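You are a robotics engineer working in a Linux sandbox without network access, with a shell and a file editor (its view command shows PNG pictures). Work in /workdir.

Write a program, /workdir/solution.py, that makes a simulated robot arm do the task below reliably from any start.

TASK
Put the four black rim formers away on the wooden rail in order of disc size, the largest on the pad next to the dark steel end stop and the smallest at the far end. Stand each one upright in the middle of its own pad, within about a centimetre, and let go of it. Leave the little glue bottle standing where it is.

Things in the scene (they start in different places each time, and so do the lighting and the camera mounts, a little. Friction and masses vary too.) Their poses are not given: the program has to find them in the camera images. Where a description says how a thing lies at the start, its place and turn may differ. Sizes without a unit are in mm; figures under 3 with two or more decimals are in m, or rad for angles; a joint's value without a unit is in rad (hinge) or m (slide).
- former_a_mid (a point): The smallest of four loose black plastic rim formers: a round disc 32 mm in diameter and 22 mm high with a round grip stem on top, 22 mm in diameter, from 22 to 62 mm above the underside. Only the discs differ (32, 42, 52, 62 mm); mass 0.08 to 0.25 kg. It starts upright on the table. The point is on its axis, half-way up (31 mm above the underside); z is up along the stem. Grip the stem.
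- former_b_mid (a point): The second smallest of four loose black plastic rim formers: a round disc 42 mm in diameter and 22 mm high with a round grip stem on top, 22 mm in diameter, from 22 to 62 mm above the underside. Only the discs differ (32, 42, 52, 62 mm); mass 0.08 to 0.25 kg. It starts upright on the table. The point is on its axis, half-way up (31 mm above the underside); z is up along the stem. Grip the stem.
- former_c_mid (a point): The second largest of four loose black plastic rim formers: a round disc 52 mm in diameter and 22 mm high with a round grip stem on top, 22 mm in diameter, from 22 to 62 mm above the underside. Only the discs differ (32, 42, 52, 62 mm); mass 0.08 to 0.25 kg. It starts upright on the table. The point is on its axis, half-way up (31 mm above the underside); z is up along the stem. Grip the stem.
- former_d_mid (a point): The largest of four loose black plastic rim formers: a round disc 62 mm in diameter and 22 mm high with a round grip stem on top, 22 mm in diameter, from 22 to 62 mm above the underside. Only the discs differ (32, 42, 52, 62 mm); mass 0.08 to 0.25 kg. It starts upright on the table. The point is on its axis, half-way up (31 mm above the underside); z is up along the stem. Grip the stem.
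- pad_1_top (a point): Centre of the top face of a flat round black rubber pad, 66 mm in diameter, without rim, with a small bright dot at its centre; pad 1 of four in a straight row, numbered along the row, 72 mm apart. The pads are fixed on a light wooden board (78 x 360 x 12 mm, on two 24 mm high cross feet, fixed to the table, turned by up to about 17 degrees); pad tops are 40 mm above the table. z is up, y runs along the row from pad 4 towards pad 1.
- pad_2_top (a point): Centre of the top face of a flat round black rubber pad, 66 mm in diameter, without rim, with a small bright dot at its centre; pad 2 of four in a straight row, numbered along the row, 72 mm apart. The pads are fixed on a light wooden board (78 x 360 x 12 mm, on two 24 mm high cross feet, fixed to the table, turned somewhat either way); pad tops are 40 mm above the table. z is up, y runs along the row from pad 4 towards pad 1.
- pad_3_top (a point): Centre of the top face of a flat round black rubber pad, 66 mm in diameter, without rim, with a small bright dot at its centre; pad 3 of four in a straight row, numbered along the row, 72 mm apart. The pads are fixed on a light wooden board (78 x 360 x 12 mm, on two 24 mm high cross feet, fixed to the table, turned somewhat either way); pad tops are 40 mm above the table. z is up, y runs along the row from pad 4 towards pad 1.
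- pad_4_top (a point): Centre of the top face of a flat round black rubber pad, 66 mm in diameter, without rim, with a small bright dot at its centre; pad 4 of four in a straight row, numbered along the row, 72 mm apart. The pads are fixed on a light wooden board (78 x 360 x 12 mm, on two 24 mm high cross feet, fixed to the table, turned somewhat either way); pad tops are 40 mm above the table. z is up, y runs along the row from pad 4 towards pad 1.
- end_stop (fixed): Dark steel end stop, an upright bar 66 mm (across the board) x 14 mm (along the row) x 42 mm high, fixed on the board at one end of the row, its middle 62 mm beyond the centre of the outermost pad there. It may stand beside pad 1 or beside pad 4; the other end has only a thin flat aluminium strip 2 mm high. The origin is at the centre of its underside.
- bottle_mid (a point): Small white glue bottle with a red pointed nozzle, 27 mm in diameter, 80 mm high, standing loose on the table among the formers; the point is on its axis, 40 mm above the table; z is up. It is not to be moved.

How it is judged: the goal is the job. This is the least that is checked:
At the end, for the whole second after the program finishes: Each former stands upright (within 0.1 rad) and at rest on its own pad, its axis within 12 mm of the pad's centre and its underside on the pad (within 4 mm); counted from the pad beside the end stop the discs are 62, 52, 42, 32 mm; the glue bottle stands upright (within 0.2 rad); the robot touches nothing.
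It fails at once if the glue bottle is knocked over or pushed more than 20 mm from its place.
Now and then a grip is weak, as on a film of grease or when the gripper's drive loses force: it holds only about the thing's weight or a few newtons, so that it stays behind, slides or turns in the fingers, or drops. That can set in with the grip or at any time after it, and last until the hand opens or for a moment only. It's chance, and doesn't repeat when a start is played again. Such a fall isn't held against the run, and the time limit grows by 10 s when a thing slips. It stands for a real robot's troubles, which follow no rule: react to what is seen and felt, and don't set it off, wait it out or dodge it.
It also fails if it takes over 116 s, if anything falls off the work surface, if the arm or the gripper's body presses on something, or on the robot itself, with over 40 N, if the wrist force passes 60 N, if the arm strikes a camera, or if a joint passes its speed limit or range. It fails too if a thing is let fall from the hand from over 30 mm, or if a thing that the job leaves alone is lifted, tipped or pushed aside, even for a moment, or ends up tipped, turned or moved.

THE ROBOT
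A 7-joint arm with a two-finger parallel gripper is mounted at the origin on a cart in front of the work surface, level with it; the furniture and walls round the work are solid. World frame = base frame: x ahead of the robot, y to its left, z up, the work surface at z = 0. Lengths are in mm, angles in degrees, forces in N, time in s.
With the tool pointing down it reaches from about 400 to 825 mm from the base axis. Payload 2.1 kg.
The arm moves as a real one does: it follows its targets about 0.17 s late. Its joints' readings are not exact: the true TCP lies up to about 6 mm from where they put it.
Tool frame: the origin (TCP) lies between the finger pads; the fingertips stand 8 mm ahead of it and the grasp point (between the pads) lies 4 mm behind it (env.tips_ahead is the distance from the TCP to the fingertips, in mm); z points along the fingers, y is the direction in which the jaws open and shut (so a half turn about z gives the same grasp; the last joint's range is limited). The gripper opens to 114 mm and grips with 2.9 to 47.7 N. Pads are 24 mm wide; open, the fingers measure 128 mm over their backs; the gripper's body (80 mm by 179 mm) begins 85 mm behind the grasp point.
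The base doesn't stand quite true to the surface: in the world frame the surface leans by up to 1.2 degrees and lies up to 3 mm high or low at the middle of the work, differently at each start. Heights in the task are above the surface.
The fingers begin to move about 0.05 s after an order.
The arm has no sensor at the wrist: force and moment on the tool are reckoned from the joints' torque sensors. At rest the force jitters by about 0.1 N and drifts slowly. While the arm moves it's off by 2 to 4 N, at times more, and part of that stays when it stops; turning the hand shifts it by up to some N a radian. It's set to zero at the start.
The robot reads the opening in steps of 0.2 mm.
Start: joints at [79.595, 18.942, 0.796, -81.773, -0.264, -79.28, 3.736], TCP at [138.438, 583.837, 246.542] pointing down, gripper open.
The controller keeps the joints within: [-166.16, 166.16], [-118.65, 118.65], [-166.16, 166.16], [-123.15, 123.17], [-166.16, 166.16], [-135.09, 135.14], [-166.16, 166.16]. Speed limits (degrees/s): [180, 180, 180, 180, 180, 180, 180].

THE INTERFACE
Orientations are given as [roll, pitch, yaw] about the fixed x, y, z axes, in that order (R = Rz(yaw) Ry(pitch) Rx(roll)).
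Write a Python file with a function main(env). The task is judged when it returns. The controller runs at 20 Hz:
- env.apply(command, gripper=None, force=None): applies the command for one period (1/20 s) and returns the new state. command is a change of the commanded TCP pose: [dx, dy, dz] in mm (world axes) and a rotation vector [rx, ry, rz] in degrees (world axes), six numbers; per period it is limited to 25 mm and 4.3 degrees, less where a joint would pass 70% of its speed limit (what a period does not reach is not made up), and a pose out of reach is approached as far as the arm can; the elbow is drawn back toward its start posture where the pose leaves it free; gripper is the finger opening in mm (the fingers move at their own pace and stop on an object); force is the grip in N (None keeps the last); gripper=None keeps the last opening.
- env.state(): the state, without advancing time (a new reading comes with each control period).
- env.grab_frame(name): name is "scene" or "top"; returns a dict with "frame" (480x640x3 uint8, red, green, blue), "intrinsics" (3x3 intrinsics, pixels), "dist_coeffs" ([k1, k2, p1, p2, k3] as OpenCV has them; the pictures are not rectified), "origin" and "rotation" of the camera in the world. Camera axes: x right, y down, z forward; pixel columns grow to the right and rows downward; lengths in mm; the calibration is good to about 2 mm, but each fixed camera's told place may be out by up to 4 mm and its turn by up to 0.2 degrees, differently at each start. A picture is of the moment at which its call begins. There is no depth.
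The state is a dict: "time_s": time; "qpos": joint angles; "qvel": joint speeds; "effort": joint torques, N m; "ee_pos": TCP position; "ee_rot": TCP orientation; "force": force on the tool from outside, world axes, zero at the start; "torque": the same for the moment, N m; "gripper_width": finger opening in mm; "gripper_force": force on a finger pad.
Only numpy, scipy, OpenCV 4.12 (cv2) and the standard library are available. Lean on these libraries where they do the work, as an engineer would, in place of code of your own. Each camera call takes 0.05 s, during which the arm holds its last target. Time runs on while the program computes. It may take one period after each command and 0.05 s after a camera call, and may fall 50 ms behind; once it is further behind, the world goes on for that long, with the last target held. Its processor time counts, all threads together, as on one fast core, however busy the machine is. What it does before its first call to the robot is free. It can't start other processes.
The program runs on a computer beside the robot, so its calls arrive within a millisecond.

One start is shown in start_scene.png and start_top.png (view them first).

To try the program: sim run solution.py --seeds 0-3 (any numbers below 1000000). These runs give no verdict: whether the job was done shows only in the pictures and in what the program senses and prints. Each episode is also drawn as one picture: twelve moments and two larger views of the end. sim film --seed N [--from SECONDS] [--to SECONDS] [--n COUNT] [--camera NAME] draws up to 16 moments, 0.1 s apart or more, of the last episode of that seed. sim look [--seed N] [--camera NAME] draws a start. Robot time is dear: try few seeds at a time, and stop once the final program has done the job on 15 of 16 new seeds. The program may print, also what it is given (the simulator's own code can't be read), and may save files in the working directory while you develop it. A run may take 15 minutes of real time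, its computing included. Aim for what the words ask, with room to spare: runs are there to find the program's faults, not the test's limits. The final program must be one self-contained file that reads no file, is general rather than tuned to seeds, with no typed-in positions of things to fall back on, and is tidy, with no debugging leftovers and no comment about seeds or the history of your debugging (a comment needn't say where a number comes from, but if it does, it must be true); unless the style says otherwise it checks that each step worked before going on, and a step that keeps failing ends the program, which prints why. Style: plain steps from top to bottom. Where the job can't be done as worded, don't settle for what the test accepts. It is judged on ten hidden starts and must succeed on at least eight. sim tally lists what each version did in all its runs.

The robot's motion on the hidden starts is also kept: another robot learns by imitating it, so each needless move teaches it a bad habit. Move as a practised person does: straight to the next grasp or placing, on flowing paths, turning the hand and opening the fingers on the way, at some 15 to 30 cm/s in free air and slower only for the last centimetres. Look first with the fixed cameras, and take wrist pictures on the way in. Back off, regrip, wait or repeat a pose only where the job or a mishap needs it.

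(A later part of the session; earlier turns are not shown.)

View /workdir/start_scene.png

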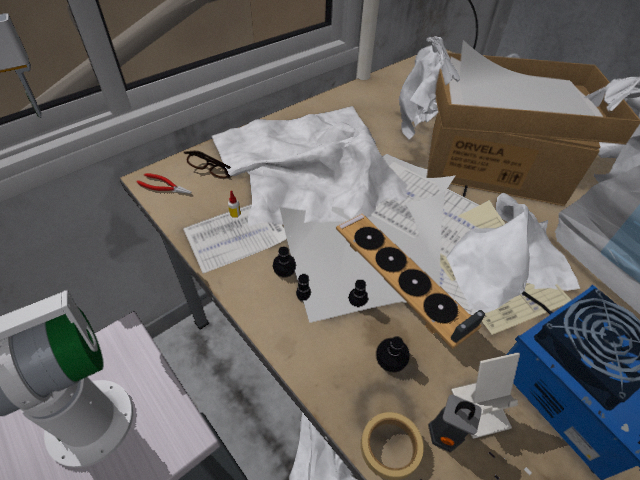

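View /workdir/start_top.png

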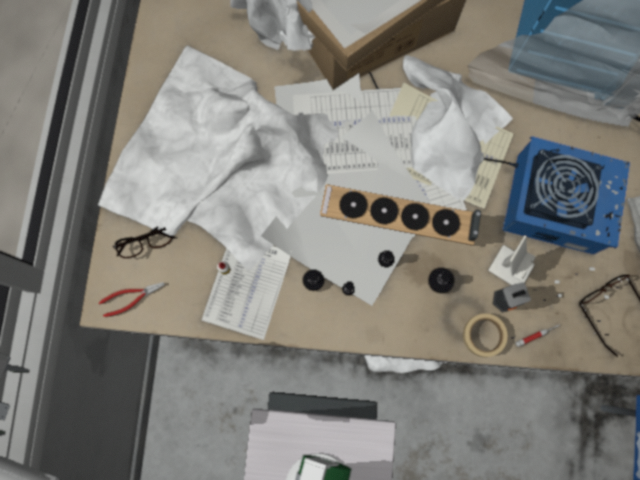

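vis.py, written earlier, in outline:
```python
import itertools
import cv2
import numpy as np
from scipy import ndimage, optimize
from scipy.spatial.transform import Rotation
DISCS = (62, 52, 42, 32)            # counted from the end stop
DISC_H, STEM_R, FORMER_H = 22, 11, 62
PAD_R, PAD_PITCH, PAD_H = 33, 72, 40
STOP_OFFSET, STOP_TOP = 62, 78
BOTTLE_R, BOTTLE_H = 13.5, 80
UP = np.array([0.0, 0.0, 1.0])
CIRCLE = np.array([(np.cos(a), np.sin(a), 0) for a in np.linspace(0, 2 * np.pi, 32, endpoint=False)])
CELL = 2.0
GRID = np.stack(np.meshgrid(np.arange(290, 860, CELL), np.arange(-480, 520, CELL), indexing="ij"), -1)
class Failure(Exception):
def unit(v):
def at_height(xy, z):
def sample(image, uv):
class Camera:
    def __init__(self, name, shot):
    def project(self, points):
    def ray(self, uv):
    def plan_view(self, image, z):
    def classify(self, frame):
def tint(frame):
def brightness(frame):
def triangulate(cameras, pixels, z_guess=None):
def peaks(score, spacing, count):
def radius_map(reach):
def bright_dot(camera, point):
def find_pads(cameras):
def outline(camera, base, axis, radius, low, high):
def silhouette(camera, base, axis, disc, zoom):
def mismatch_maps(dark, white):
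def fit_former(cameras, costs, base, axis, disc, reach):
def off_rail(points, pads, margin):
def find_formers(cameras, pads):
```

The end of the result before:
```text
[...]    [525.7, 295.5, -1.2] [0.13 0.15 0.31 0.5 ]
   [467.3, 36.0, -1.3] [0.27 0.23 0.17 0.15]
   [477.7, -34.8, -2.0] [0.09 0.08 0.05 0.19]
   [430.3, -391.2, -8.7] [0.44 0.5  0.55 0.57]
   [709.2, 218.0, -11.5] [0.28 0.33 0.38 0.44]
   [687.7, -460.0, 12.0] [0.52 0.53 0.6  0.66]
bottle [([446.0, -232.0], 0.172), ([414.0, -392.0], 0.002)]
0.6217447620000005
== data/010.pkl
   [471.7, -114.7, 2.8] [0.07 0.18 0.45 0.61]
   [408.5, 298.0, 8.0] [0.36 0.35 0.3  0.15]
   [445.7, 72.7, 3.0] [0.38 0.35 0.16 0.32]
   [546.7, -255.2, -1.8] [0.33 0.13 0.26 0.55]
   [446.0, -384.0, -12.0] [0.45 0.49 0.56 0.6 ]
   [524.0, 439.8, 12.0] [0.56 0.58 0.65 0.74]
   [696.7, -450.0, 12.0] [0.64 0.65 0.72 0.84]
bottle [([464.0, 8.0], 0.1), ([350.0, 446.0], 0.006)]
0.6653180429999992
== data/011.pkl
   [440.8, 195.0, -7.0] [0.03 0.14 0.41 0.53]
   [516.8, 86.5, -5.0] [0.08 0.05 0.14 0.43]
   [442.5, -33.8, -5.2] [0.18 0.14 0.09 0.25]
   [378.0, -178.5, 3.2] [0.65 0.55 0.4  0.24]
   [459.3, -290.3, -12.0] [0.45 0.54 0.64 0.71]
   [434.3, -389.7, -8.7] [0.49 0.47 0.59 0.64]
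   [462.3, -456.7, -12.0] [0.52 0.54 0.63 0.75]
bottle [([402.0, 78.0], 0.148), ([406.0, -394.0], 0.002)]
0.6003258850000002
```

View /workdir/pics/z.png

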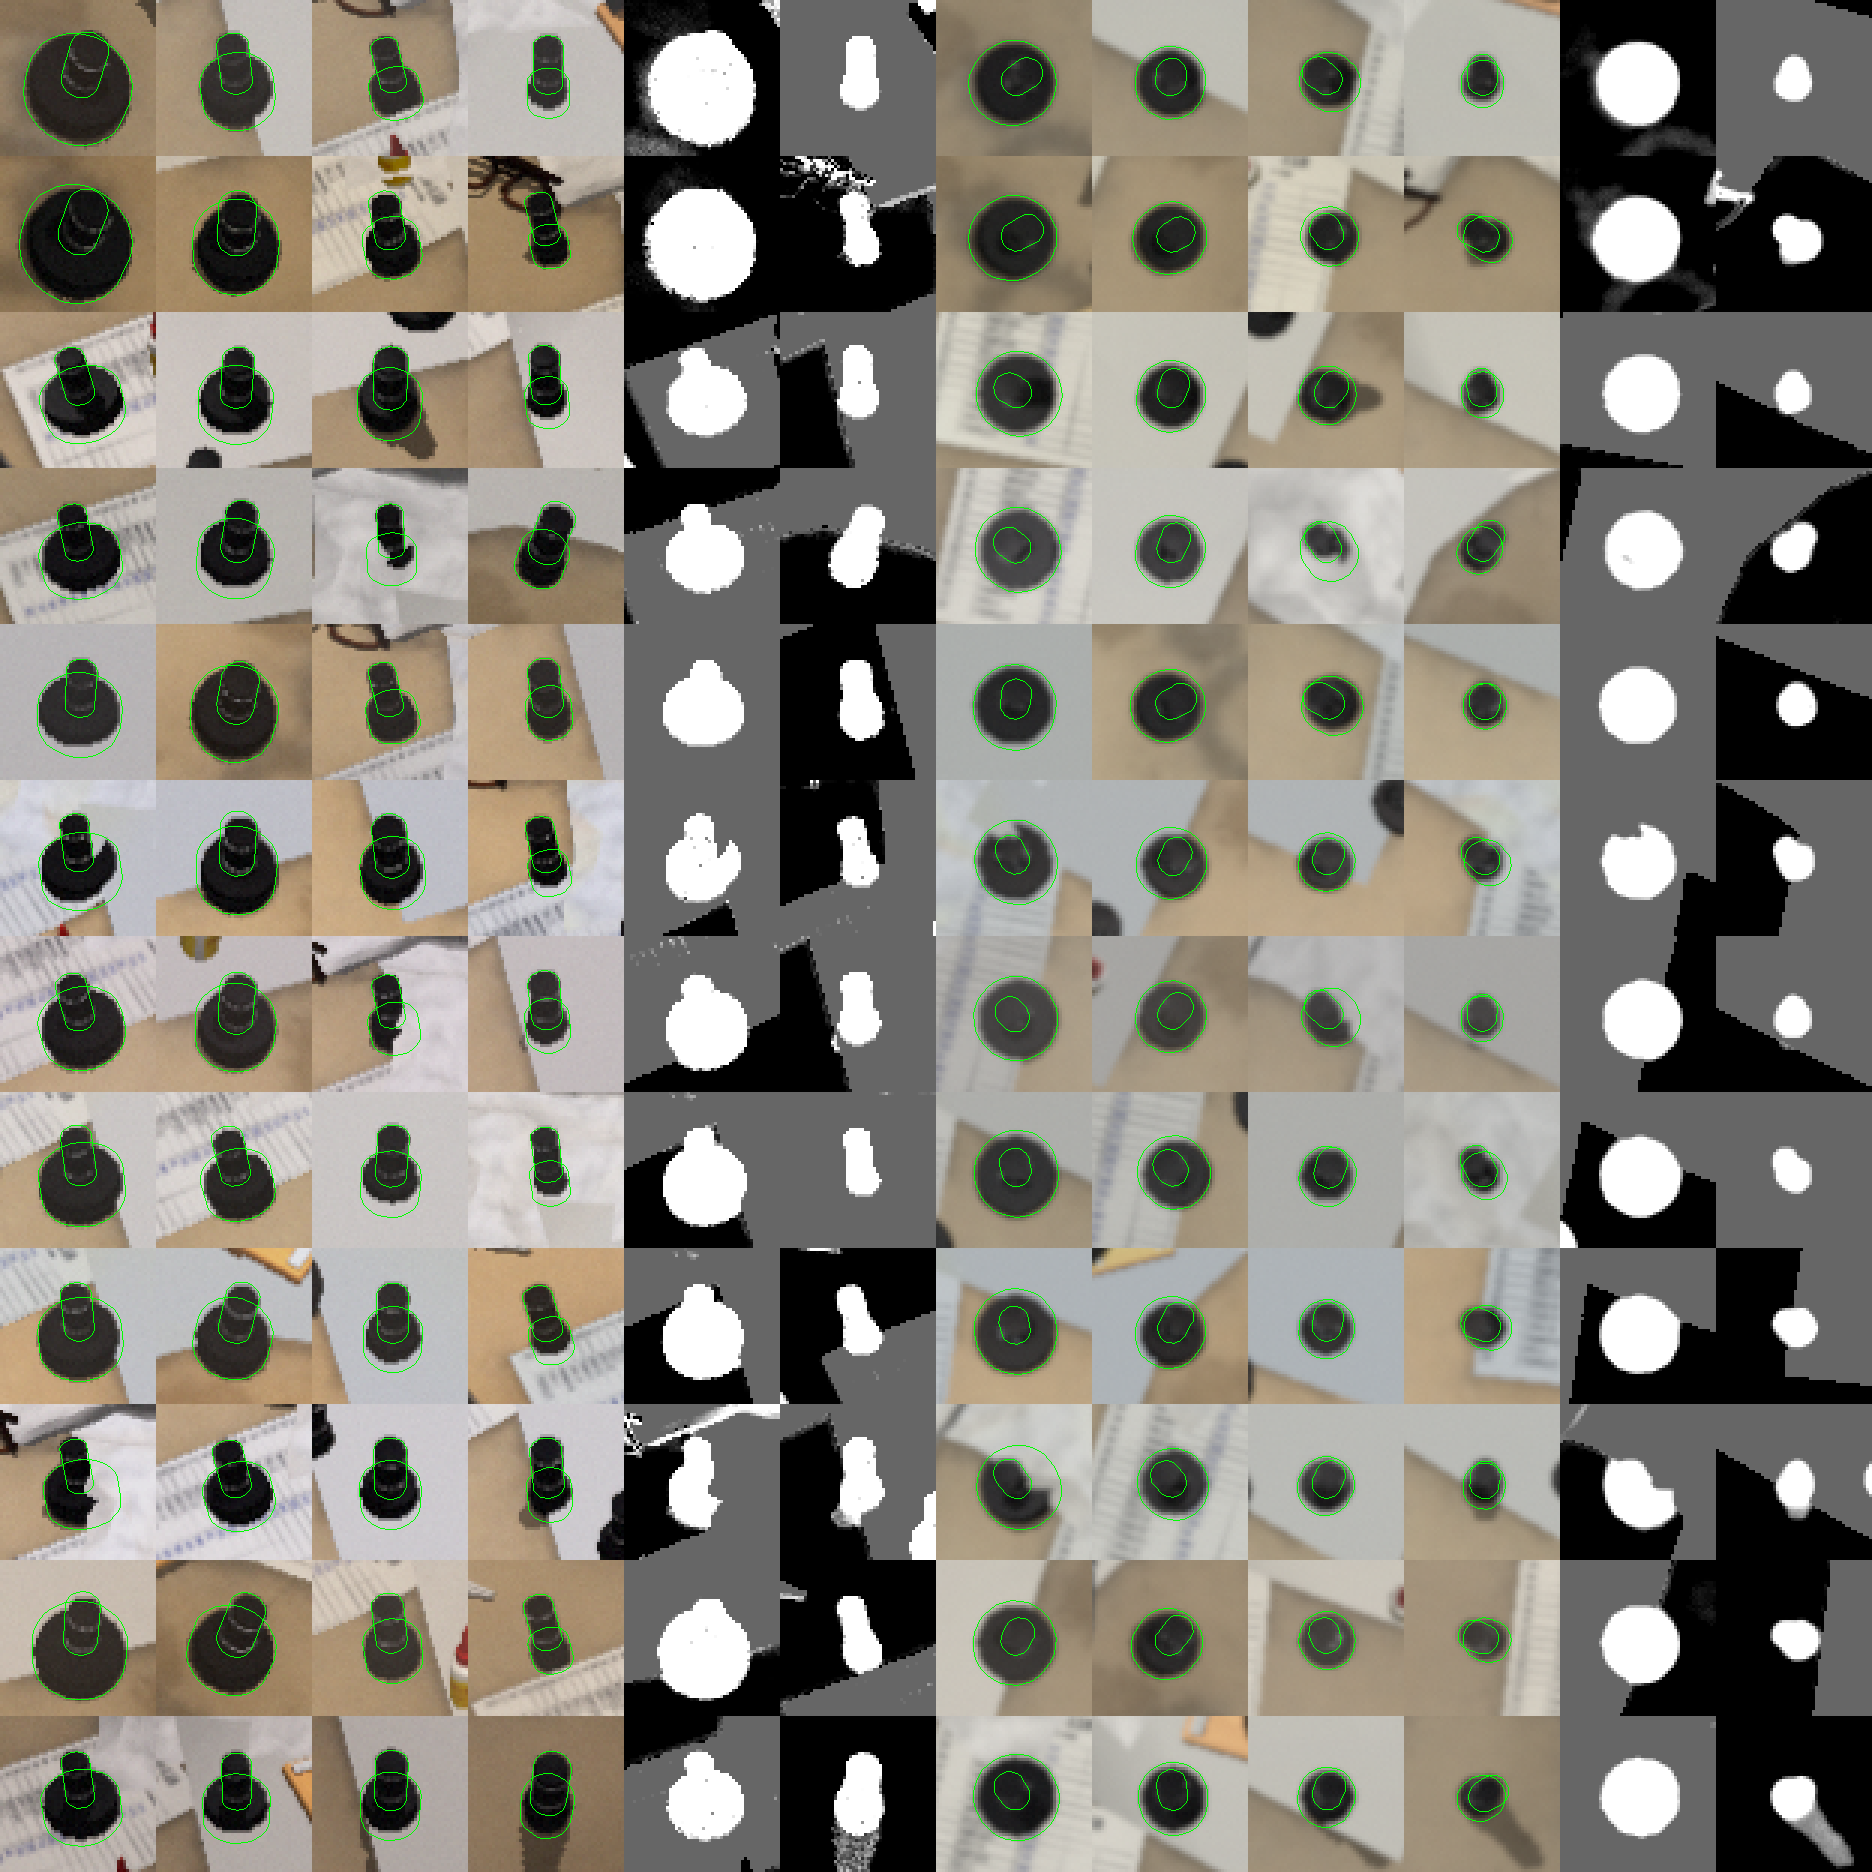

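```bash
cd /workdir; grep -v "print(" vis.py > proto.py; cat >> proto.py <<'E'

import pickle
def main(env):
    cams=[Camera(n,env.grab_frame(n)) for n in ('scene','top')]
    pads=find_pads(cams); F=find_formers(cams,pads)
    s=env.state(); print('t',s['time_s'],pads.round(1),np.round(F,1))
    S=dict(p=np.array(s['ee_pos']),R=Rotation.from_euler('xyz',s['ee_rot'],degrees=True),s=s)
    log=[];pics=[]
    Rg=Rotation.from_euler('xyz',[180,0,90],degrees=True)
    def step(p,R=None,tag='',**k):
        R=S['R'] if R is None else R
        s=env.apply(np.r_[p-S['p'],(R*S['R'].inv()).as_rotvec(degrees=True)],**k)
        S.update(p=p.copy(),R=R,s=s); log.append((tag,p.copy(),s)); return s
    def go(p,v=200,tag='',**k):
        p0=S['p'];R0=S['R'];n=int(max(6,1.5*np.linalg.norm(p-p0)/v*20)); rv=(Rg*R0.inv()).as_rotvec()
        for i in range(1,n+1):
            u=i/n;u=u*u*(3-2*u); step(p0+u*(p-p0),Rotation.from_rotvec(u*rv)*R0,tag,**k)
    def wait(n,tag,**k):
        for i in range(n): step(S['p'],tag=tag,**k)
    def snap(t): pics.append((t,S['s'],env.grab_frame('scene')['frame'],env.grab_frame('top')['frame']))
    for i in (1,3):
        f=F[i];p=pads[i]
        go(f+[0,0,150],tag='fly',gripper=50); go(f+[0,0,44],tag='down'); wait(6,'settle'); snap('pre')
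        wait(14,'close',gripper=0,force=20); snap('grip')
        go(f+[0,0,130],tag='lift'); wait(4,'w');snap('lift'); go(p+[0,0,90],tag='carry');wait(4,'w');snap('hover'); go(p+[0,0,56],tag='lower')
        f0=S['s']['force'][2]
        for j in range(30):
            s=step(S['p']-[0,0,1.],tag='touch')
            if j<4: f0=s['force'][2]
            if s['force'][2]-f0>6: break
        wait(6,'rest'); snap('placed'); wait(8,'open',gripper=50); go(S['p']+[0,0,90],tag='up'); snap('up')
    go(np.array([450,300,200.])); wait(5,'w'); snap('away')
    pickle.dump((log,pics,cams[0].origin,cams[1].origin,pads,F),open('proto.pkl','wb'))
E
sim run proto.py --seeds 0
python3 - <<'E'
import pickle,numpy as np,cv2
log,pics,*_=pickle.load(open('/workdir/proto.pkl','rb'))
np.set_printoptions(precision=1,suppress=True,linewidth=200)
for i,(t,p,s) in enumerate(log[:235]):
    if t in('fly','carry') and i%4: continue
    print(t,round(s['time_s'],2),p,s['ee_pos']-p,s['force'],round(s['gripper_width'],1),round(s['gripper_force'],1))
ims=[cv2.resize(p[2][100:400,200:520,::-1],None,fx=1.5,fy=1.5) for p in pics[:12]]
cv2.imwrite('/workdir/pics/z.png',np.vstack([np.hstack(ims[i:i+4]) for i in (0,4,8)]+[np.hstack([cv2.resize(pics[i][3][...,::-1],(480,360)) for i in (1,3,5,12)])]))
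E
```

View /workdir/pics/z.png

```text
seed 0: ran (27.39 s, 0.29 s of it while the program computed)
  peaks (forces smoothed over 0.04 s; joint_speed as a share of its limit): {'wrist_N': 20.01, 'joint_speed': 0.17}
  printed:
    t 0.3917 [[ 660.3  -21.    41.6]
     [ 639.7  -90.    40.4]
     [ 619.1 -159.    39.1]
     [ 598.5 -228.    37.9]] [[ 473.7 -272.7   -8. ]
     [ 442.7   10.3    0. ]
     [ 461.2  288.     7. ]
     [ 570.    32.     1.7]]
seed 0 drawn, picture: /workdir/pics/film_13_0.png
1 run
fly 0.44 [135.8 585.5 246.3] [-0.1  0.2  0. ] [-0.3 -0.3  0.1] 113.6 0.0
fly 0.64 [138.  581.4 245.6] [-1.8  4.2  1.8] [ 0.1 -0.2 -0.2] 92.4 0.0
fly 0.84 [143.  572.1 244. ] [-3.3  7.3  2.7] [-0.7  1.   0.2] 65.5 0.0
fly 1.04 [150.4 558.  241.7] [-3.4  9.6  2.6] [-0.9  1.3  0.1] 50.4 0.0
fly 1.24 [160.2 539.8 238.6] [-4.7 12.5  2.9] [-1.   0.9 -0.3] 50.0 0.0
fly 1.44 [171.9 517.8 234.9] [-6.2 15.3  3.3] [-0.4  1.2 -0.1] 50.0 0.0
fly 1.64 [185.4 492.5 230.7] [-7.5 17.9  3.8] [ 0.5  0.9 -0. ] 50.0 0.0
fly 1.84 [200.4 464.4 226. ] [-8.7 20.1  4.1] [-1.7  1.2 -0.5] 50.0 0.0
fly 2.04 [216.7 433.9 220.9] [-9.6 22.   4.5] [-1.1  1.6 -1.2] 50.0 0.0
fly 2.24 [233.9 401.6 215.5] [-10.4  23.5   4.8] [-1.7  1.2 -0.2] 50.0 0.0
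fly 2.44 [251.9 367.9 209.8] [-11.3  24.8   5. ] [-1.4  1.5 -0.6] 50.0 0.0
fly 2.64 [270.4 333.2 204. ] [-11.6  25.5   5.2] [-0.7  1.  -0.2] 50.0 0.0
fly 2.84 [289.2 298.  198.1] [-11.8  25.9   5.3] [-2.   0.6 -0.8] 50.0 0.0
fly 3.04 [307.9 262.9 192.3] [-11.9  26.    5.3] [-1.2  2.3  0.1] 50.0 0.0
fly 3.24 [326.4 228.2 186.5] [-11.7  25.7   5.2] [-1.9  1.   0.1] 50.0 0.0
fly 3.44 [344.4 194.5 180.8] [-11.4  25.    5.2] [-2.9  1.2 -0.1] 50.0 0.0
fly 3.64 [361.7 162.1 175.4] [-10.5  23.7   6.1] [-2.1  0.7 -1.5] 50.0 0.0
fly 3.84 [377.9 131.7 170.3] [-10.3  22.1   5.6] [-3.   0.9 -0.3] 50.0 0.0
fly 4.04 [392.9 103.6 165.6] [-12.   19.1   3.4] [-2.7  1.6 -0.5] 50.0 0.0
fly 4.24 [406.4  78.3 161.4] [-11.2  17.1   3. ] [-2.1  0.1  0.2] 50.0 0.0
fly 4.44 [418.2  56.3 157.7] [-9.9 14.7  2.6] [-2.1  0.5 -0.5] 50.0 0.0
fly 4.64 [427.9  38.  154.6] [-8.5 11.9  2.1] [-3.3  0.4 -0.9] 50.0 0.0
fly 4.84 [435.4  24.  152.3] [-6.6  7.9  1.8] [-2.8  1.1 -0.2] 50.0 0.0
fly 5.04 [440.4  14.7 150.7] [-2.6  3.8  1.5] [-2.5  0.6  0.1] 50.0 0.0
fly 5.24 [442.6  10.5 150. ] [0.4 0.8 0.8] [-3.2  0.8 -0.2] 50.0 0.0
down 5.34 [442.7  10.3 148.6] [ 1.7 -0.7  1.8] [-3.2  1.2 -0.7] 50.0 0.0
down 5.39 [442.7  10.3 144.8] [ 2.1 -1.   5.3] [-3.   1.3 -0.4] 50.0 0.0
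down 5.44 [442.7  10.3 139. ] [ 2.4 -1.2 10.7] [-3.2  0.3  0.1] 50.0 0.0
down 5.49 [442.7  10.3 131.4] [ 4.1 -1.2 16.9] [-2.6 -0.   0.4] 50.0 0.0
down 5.54 [442.7  10.3 122.5] [ 6.4 -0.9 22.1] [-2.6 -0.1  0. ] 50.0 0.0
down 5.59 [442.7  10.3 112.7] [ 6.6 -0.1 26.2] [-3.7  0.7  0.9] 50.0 0.0
down 5.64 [442.7  10.3 102.3] [ 5.4 -0.3 29.2] [-2.8  0.5  0.1] 50.0 0.0
down 5.69 [442.7  10.3  91.7] [ 3.9 -0.5 31.5] [-2.7 -0.4  0.1] 50.0 0.0
down 5.74 [442.7  10.3  81.3] [ 3.7 -0.5 32.6] [-2.3  0.7  1.2] 50.0 0.0
down 5.79 [442.7  10.3  71.5] [ 3.8 -0.4 32.7] [-2.1  0.6 -0.1] 50.0 0.0
down 5.84 [442.7  10.3  62.6] [ 3.7 -0.4 31.7] [-1.4  0.5  0.3] 50.0 0.0
down 5.89 [442.7  10.3  55. ] [ 3.6 -0.4 29.4] [-2.  -0.4 -0.1] 50.0 0.0
down 5.94 [442.7  10.3  49.2] [ 3.5 -0.4 25.9] [-1.9 -0.2 -0.7] 50.0 0.0
down 5.99 [442.7  10.3  45.4] [ 3.3 -0.4 21.3] [-2.4  1.7  0. ] 50.0 0.0
down 6.04 [442.7  10.3  44. ] [ 3.2 -0.4 15.5] [-2.9  0.4 -0.2] 50.0 0.0
settle 6.09 [442.7  10.3  44. ] [ 3.  -0.5  9.9] [-2.2  1.2 -1.9] 50.0 0.0
settle 6.14 [442.7  10.3  44. ] [ 3.  -0.7  6.1] [-2.3  0.6 -0.3] 50.0 0.0
settle 6.19 [442.7  10.3  44. ] [ 3.  -1.   3.7] [-2.   0.1 -0.2] 50.0 0.0
settle 6.24 [442.7  10.3  44. ] [ 3.  -1.2  2.4] [-2.3  0.2 -0.6] 50.0 0.0
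settle 6.29 [442.7  10.3  44. ] [ 3.1 -1.3  1.7] [-2.   0.4 -0.4] 50.0 0.0
settle 6.34 [442.7  10.3  44. ] [ 3.1 -1.5  1.2] [-1.8  0.9 -0.3] 50.0 0.0
close 6.49 [442.7  10.3  44. ] [ 3.  -1.7  0.7] [-2.   0.8  0.2] 50.0 0.0
close 6.54 [442.7  10.3  44. ] [ 2.9 -1.8  0.6] [-2.1  0.8  0.2] 47.1 0.0
close 6.59 [442.7  10.3  44. ] [ 2.9 -1.8  0.5] [-2.1  0.9  0.2] 41.6 0.0
close 6.64 [442.7  10.3  44. ] [ 2.9 -1.9  0.5] [-2.1  0.7  0.4] 35.3 0.0
close 6.69 [442.7  10.3  44. ] [ 2.4 -1.9  0.3] [-3.   1.2  0.2] 28.8 0.3
close 6.74 [442.7  10.3  44. ] [ 2.5 -1.9  0.3] [-2.7  1.3 -0.1] 22.0 0.2
close 6.79 [442.7  10.3  44. ] [ 2.7 -1.9  0.3] [-2.5  1.2 -0. ] 21.6 20.0
close 6.84 [442.7  10.3  44. ] [ 2.7 -1.9  0.3] [-2.7  1.3 -0.2] 21.6 20.0
close 6.89 [442.7  10.3  44. ] [ 2.7 -1.9  0.3] [-2.6  1.2  0.2] 21.6 20.0
close 6.94 [442.7  10.3  44. ] [ 2.7 -1.9  0.3] [-2.7  1.3 -0. ] 21.6 20.0
close 6.99 [442.7  10.3  44. ] [ 2.7 -2.   0.3] [-2.5  1.4  0.3] 21.6 20.0
close 7.04 [442.7  10.3  44. ] [ 2.7 -1.9  0.3] [-2.7  1.5  0.7] 21.6 20.0
close 7.09 [442.7  10.3  44. ] [ 2.7 -1.9  0.3] [-2.9  1.5  0.7] 21.6 20.0
close 7.14 [442.7  10.3  44. ] [ 2.7 -1.9  0.3] [-2.6  1.4  1. ] 21.6 20.0
lift 7.29 [442.7  10.3  45.7] [ 2.7 -1.9 -1.4] [-2.8  1.7  0.9] 21.6 20.0
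lift 7.34 [442.7  10.3  50.4] [ 2.7 -1.9 -6.1] [-2.6  1.3  1. ] 21.6 20.0
lift 7.39 [442.7  10.3  57.4] [  2.7  -2.  -13.1] [-2.4  1.5 -1.4] 21.6 20.0
lift 7.44 [442.7  10.3  66.3] [  2.1  -2.1 -20.6] [-1.4  0.3 -4.1] 21.6 20.0
lift 7.49 [442.7  10.3  76.3] [ -0.1  -2.  -26.5] [-2.   1.4 -2.9] 21.6 20.0
lift 7.54 [442.7  10.3  87. ] [ -2.   -1.8 -30.6] [-3.7  1.4 -3.4] 21.6 20.0
lift 7.59 [442.7  10.3  97.7] [ -1.   -1.8 -33.1] [-2.2  0.9 -3.7] 21.6 20.0
lift 7.64 [442.7  10.3 107.7] [  0.   -1.7 -33.9] [-2.   0.8 -3.3] 21.6 20.0
lift 7.69 [442.7  10.3 116.6] [  1.   -1.6 -33. ] [-2.2  0.8 -2.8] 21.6 20.0
lift 7.74 [442.7  10.3 123.6] [  1.6  -1.6 -30.3] [-2.3  1.2 -2.6] 21.6 20.0
lift 7.79 [442.7  10.3 128.3] [  2.   -1.6 -25.8] [-2.3  1.1 -2.6] 21.6 20.0
lift 7.84 [442.7  10.3 130. ] [  2.1  -1.6 -19.4] [-2.2  0.5 -1.6] 21.6 20.0
w 7.89 [442.7  10.3 130. ] [  2.2  -1.8 -12.9] [-2.1  0.9 -2.2] 21.6 20.0
w 7.94 [442.7  10.3 130. ] [ 2.1 -2.5 -8.2] [-2.7  0.1 -2.8] 21.6 20.0
w 7.99 [442.7  10.3 130. ] [ 2.  -2.9 -5.1] [-2.8 -0.2 -2.3] 21.6 20.0
w 8.04 [442.7  10.3 130. ] [ 1.8 -2.6 -3.3] [-2.   1.  -2.3] 21.6 20.0
carry 8.34 [450.7   6.3 130. ] [-4.9  1.9  0.3] [-3.5  0.2 -1.3] 21.6 20.0
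carry 8.54 [471.8  -4.5 130.1] [-13.5   6.6   1.3] [-3.3  1.9 -2. ] 21.6 20.0
carry 8.74 [501.9 -19.8 130.1] [-20.4  10.1   0.8] [-3.1  1.3 -2.3] 21.6 20.0
carry 8.94 [536.7 -37.6 130.2] [-24.3  12.1   0.7] [-4.7  0.4 -1.9] 21.6 20.0
carry 9.14 [572.1 -55.6 130.2] [-24.8  12.3   0.6] [-2.6  1.1 -2.1] 21.6 20.0
carry 9.34 [603.7 -71.7 130.3] [-22.1  10.7   0.4] [-1.6  1.2 -2.3] 21.6 20.0
carry 9.54 [627.5 -83.8 130.3] [-15.7   7.7   0.2] [-3.3  0.2 -2.3] 21.6 20.0
carry 9.74 [639.2 -89.8 130.4] [-5.1  2.3  0.1] [-3.   0.7 -2.1] 21.6 20.0
w 9.84 [639.7 -90.  130.4] [-0.4 -0.6  0. ] [-2.3  0.6 -1.1] 21.6 20.0
w 9.89 [639.7 -90.  130.4] [ 1.  -1.6  0.1] [-3.4  0.  -1.1] 21.6 20.0
w 9.94 [639.7 -90.  130.4] [ 1.8 -2.2  0.1] [-3.   0.2 -0.8] 21.6 20.0
w 9.99 [639.7 -90.  130.4] [ 2.3 -2.4  0.2] [-3.5 -0.4 -0.9] 21.6 20.0
lower 10.14 [639.7 -90.  127.8] [ 2.5 -1.3  2.2] [-2.8  0.6 -0.9] 21.6 20.0
lower 10.19 [639.7 -90.  121.5] [ 2.3 -0.7  8.2] [-2.3  0.6 -1.2] 21.6 20.0
lower 10.24 [639.7 -90.  113.4] [ 2.  -0.6 16.2] [-3.9  0.4 -0.3] 21.6 20.0
lower 10.29 [639.7 -90.  105.2] [ 4.5 -1.3 22.1] [-2.4  0.2 -0.4] 21.6 20.0
lower 10.34 [639.7 -90.   98.9] [ 6.8 -1.8 23.2] [-2.3  0.1 -1. ] 21.6 20.0
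lower 10.39 [639.7 -90.   96.4] [ 5.7 -1.6 19. ] [-2.6  1.4 -2.4] 21.6 20.0
touch 10.44 [639.7 -90.   95.4] [ 3.5 -1.3 13.3] [-2.5  1.2 -2.1] 21.6 20.0
touch 10.49 [639.7 -90.   94.4] [ 1.5 -1.1  9. ] [-3.6  1.1 -2.2] 21.6 20.0
touch 10.54 [639.7 -90.   93.4] [ 2.1 -1.4  6.5] [-2.8  0.4 -1.6] 21.6 20.0
touch 10.59 [639.7 -90.   92.4] [ 2.5 -1.6  5.3] [-2.2  0.7 -1. ] 21.6 20.0
touch 10.64 [639.7 -90.   91.4] [ 2.6 -1.7  4.6] [-2.1 -0.3 -1. ] 21.6 20.0
touch 10.69 [639.7 -90.   90.4] [ 2.5 -1.8  4.2] [-1.9  0.6 -1. ] 21.6 20.0
touch 10.74 [639.7 -90.   89.4] [ 2.5 -1.9  4. ] [-2.4  0.6 -0.6] 21.6 20.0
touch 10.79 [639.7 -90.   88.4] [ 2.6 -1.9  3.9] [-2.9  0.4 -0.5] 21.6 20.0
touch 10.84 [639.7 -90.   87.4] [ 2.7 -1.9  3.8] [-2.7  0.8 -0.1] 21.6 20.0
touch 10.89 [639.7 -90.   86.4] [ 2.7 -1.9  3.7] [-2.8  0.8 -0.2] 21.6 20.0
touch 10.94 [639.7 -90.   85.4] [ 2.7 -1.9  3.7] [-2.8  0.8 -1.5] 21.6 20.0
touch 10.99 [639.7 -90.   84.4] [ 2.7 -1.9  3.6] [-2.3  1.  -1.9] 21.6 20.0
touch 11.04 [639.7 -90.   83.4] [ 2.7 -1.9  3.6] [-2.5  0.5 -1.6] 21.6 20.0
touch 11.09 [639.7 -90.   82.4] [ 2.7 -1.9  3.5] [-2.8  0.4 -1.8] 21.6 20.0
touch 11.14 [639.7 -90.   81.4] [ 2.7 -1.9  3.5] [-3.5  0.  -1.5] 21.6 20.0
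touch 11.19 [639.7 -90.   80.4] [ 2.7 -1.9  3.4] [-3.2  0.3 -2.1] 21.6 20.0
touch 11.24 [639.7 -90.   79.4] [ 2.8 -1.9  4.1] [-3.9  0.6  1.2] 21.6 20.0
touch 11.29 [639.7 -90.   78.4] [ 2.8 -1.9  5. ] [-5.7  1.1  6.6] 21.6 20.0
rest 11.34 [639.7 -90.   78.4] [ 2.9 -1.9  4.9] [-7.   2.  10.8] 21.6 20.0
rest 11.39 [639.7 -90.   78.4] [ 2.9 -1.9  4.9] [-8.1  2.2 14.4] 21.6 20.0
rest 11.44 [639.7 -90.   78.4] [ 2.9 -2.   4.8] [-8.9  2.5 16.6] 21.6 20.0
rest 11.49 [639.7 -90.   78.4] [ 2.9 -2.   4.8] [-9.5  2.6 17.6] 21.6 20.0
rest 11.54 [639.7 -90.   78.4] [ 2.9 -2.   4.8] [-9.6  2.7 17.8] 21.6 20.0
rest 11.59 [639.7 -90.   78.4] [ 2.9 -2.   4.8] [-9.7  2.8 18.1] 21.6 20.0
open 11.74 [639.7 -90.   78.4] [ 2.9 -2.   4.8] [-9.7  2.7 18. ] 21.6 20.0
open 11.79 [639.7 -90.   78.4] [ 4.9 -2.4  2.3] [-2.1  0.6 -1.6] 24.5 0.0
open 11.84 [639.7 -90.   78.4] [ 5.6 -2.7  0.9] [-2.1 -0.1 -0.8] 29.8 0.0
open 11.89 [639.7 -90.   78.4] [ 4.5 -2.6  0.6] [-1.1  0.  -0.4] 36.1 0.0
open 11.94 [639.7 -90.   78.4] [ 3.  -1.9  0.1] [-1.1  0.9 -0.5] 42.8 0.0
open 11.99 [639.7 -90.   78.4] [ 2.4 -1.7 -0.3] [-1.2  0.4 -0.9] 47.5 0.0
open 12.04 [639.7 -90.   78.4] [ 2.4 -1.8 -0.5] [-1.6  0.1 -0.8] 49.2 0.0
open 12.09 [639.7 -90.   78.4] [ 2.2 -1.9 -0.7] [-1.4  0.3 -0.6] 49.8 0.0
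up 12.14 [639.7 -90.   79.9] [ 2.1 -1.9 -2.5] [-1.5  0.3 -0.7] 50.0 0.0
up 12.19 [639.7 -90.   84.1] [ 2.1 -1.9 -6.9] [-1.6  0.4 -1. ] 50.0 0.0
up 12.24 [639.7 -90.   90.5] [  2.2  -1.9 -13.1] [-1.7  0.6 -1.1] 50.0 0.0
up 12.29 [639.7 -90.   98.7] [  2.   -1.9 -19.7] [-2.4  1.  -1.4] 50.0 0.0
up 12.34 [639.7 -90.  108.1] [  1.1  -1.8 -25.4] [-2.7  1.  -1.1] 50.0 0.0
up 12.39 [639.7 -90.  118.2] [ -0.1  -1.6 -29.3] [-3.2  0.2 -2.4] 50.0 0.0
up 12.44 [639.7 -90.  128.5] [ -0.6  -1.6 -31.5] [-2.7  1.7 -2.1] 50.0 0.0
up 12.49 [639.7 -90.  138.7] [  0.7  -1.8 -32.3] [-1.3  0.9 -0.9] 50.0 0.0
up 12.54 [639.7 -90.  148. ] [  1.6  -1.9 -31.9] [-2.5  0.4 -1.1] 50.0 0.0
up 12.59 [639.7 -90.  156.2] [  1.9  -1.9 -30.3] [-2.6  1.2 -1.3] 50.0 0.0
up 12.64 [639.7 -90.  162.6] [  2.   -2.  -27.2] [-2.6  0.9 -0.9] 50.0 0.0
```

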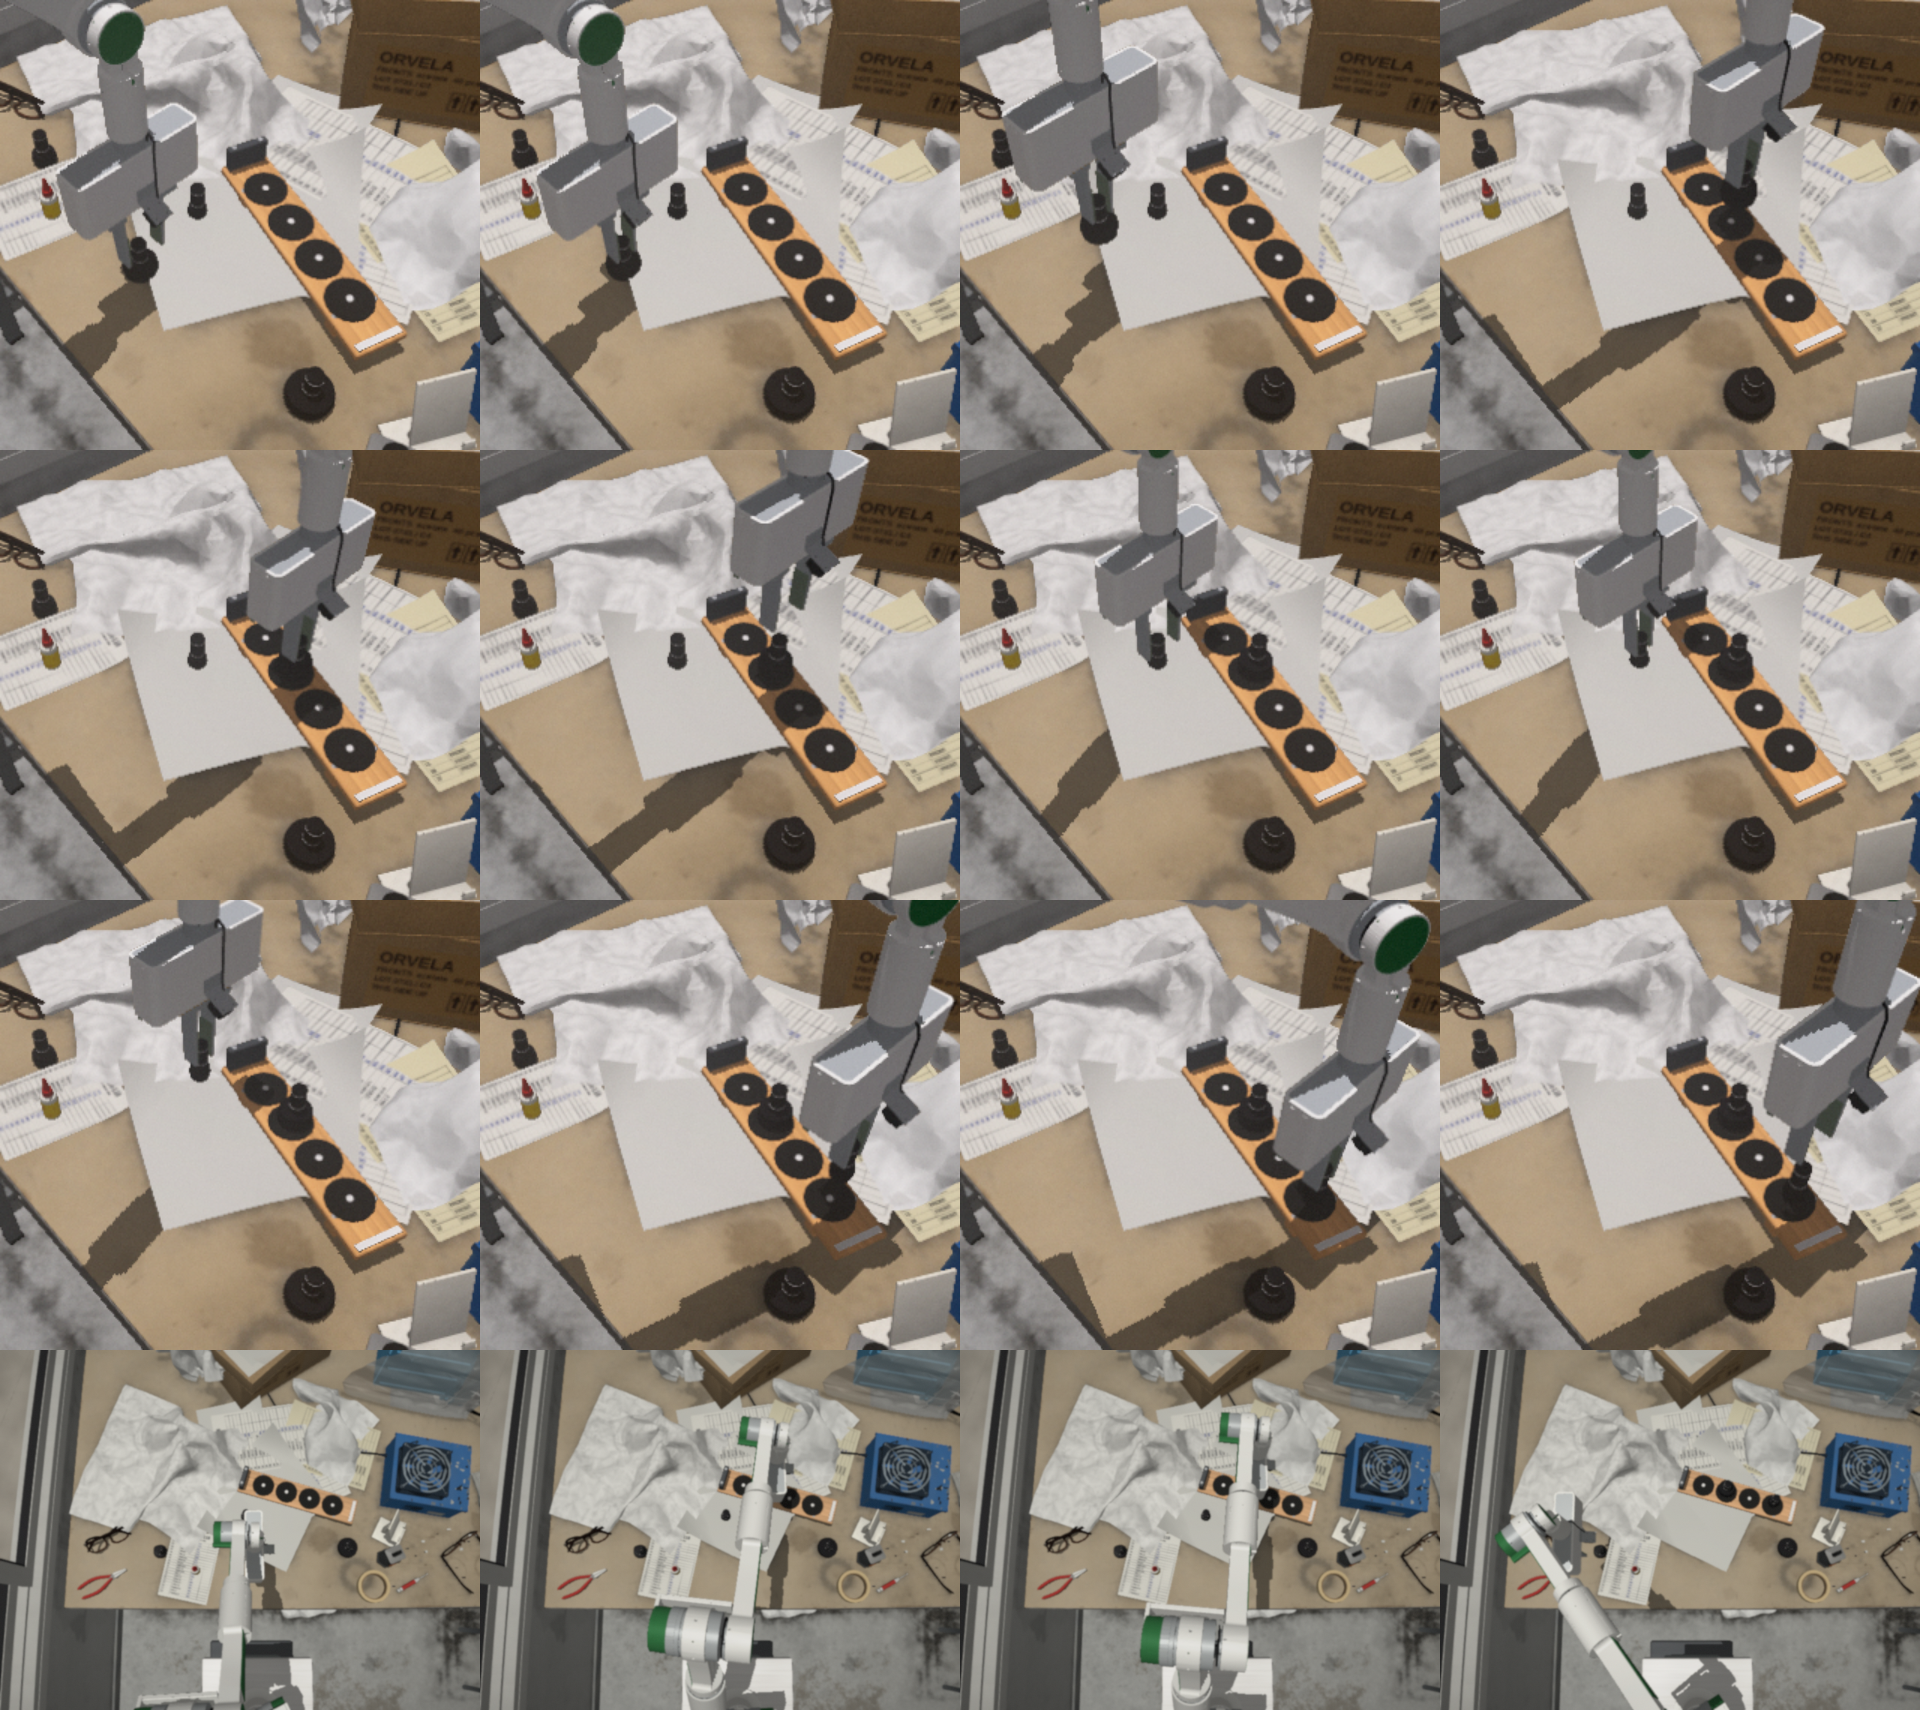

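```bash
cd /workdir; cat > g.py <<'E'
from vis import *
import pickle
log,pics,o0,o1,pads,F=pickle.load(open('proto.pkl','rb'))
d=pickle.load(open('data/000.pkl','rb')); cams=[Camera(n,d[n][0]) for n in ('scene','top')]; cams[0].origin=o0; cams[1].origin=o1
c=cams[0]; ims=[]
for k in (0,9):
    s=pics[k][1]; p=s['ee_pos']; u,v=c.project(p+60*UP).astype(int); Z=5
    im=cv2.resize(pics[k][2][v-90:v+70,u-80:u+80,::-1],None,fx=Z,fy=Z,interpolation=cv2.INTER_CUBIC)
    P=lambda q:tuple(((c.project(p+np.array(q,float))-[u-80,v-90]+.5)*Z).astype(int).tolist())
    for y in range(0,-121,-20): cv2.line(im,P([0,y,-20]),P([0,y,140]),(0,255,0))
    for z in range(-20,141,20): cv2.line(im,P([0,0,z]),P([0,-120,z]),(0,255,0) if z else (0,0,255))
    ims.append(im)
a=np.hstack(ims)
b=np.hstack([cv2.resize(c.first[320:480,370:530,::-1],None,fx=5,fy=5,interpolation=cv2.INTER_CUBIC),cv2.resize(cams[1].first[200:360,440:600,::-1],None,fx=5,fy=5,interpolation=cv2.INTER_CUBIC)])
cv2.imwrite('pics/z.png',np.vstack([a,b]))
Q=np.radians([l[2]['qpos'] for l in log[::5]]); X=np.array([l[2]['ee_pos'] for l in log[::5]]); Rr=Rotation.from_euler('xyz',[l[2]['ee_rot'] for l in log[::5]],degrees=True)
def fk(q,L,sg):
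    R=Rotation.identity(len(q));p=np.zeros((len(q),3))
    for i,ax in enumerate('zyzyzyz'):
        R=R*Rotation.from_euler(ax,q[:,i]*sg[i]); p=p+R.apply(L[i])
    return p,R
res=[]
for sg in itertools.product([1,-1],repeat=6):
    sg=(1,)+sg; R=fk(Q,np.zeros((7,3)),sg)[1]; e=R.inv()*Rr; res.append(((e*e[0].inv()).magnitude().mean(),sg,e[0].as_euler('xyz',degrees=True).round(1)))
res.sort(key=lambda r:r[0]);print(res[:2]); sg=res[0][1]
def L(x): return np.array([[0,0,x[0]],[0,0,x[1]],[x[4],0,0],[x[5],0,x[2]],[0,x[6],0],[x[7],0,x[3]],[0,0,0]])
r=optimize.least_squares(lambda x:np.r_[(fk(Q,L(x),sg)[0]-X).ravel(),x[4:]*.01],[300,400,400,250,0,0,0,0]);print(r.x.round(1),np.abs(r.fun).max())
for t in (0,110,200,400): print(log[t][2]['qpos'].round(),log[t][1].round())
E
python3 g.py
```

View /workdir/pics/z.png

```text
[(np.float64(9.092259302766416e-16), (1, 1, 1, -1, 1, -1, 1), array([  0.,   0., 180.])), (np.float64(0.023712332399659027), (1, -1, 1, 1, 1, 1, 1), array([   0.6,    0.4, -180. ]))]
[228.6 507.3 462.  326.1 -10.8  53.5 -37.8  -5. ] 15.370869518748066
[ 80.  19.   1. -82.  -0. -79.   4.] [136. 586. 246.]
[  27.   15.  -23. -113.    7.  -53.  -90.] [443.  10.  49.]
[  1.  32.  -8. -84.   4. -64. -98.] [640. -90.  87.]
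[ -17.   27.   -0.  -83.    0.  -70. -108.] [ 599. -228.  168.]
```

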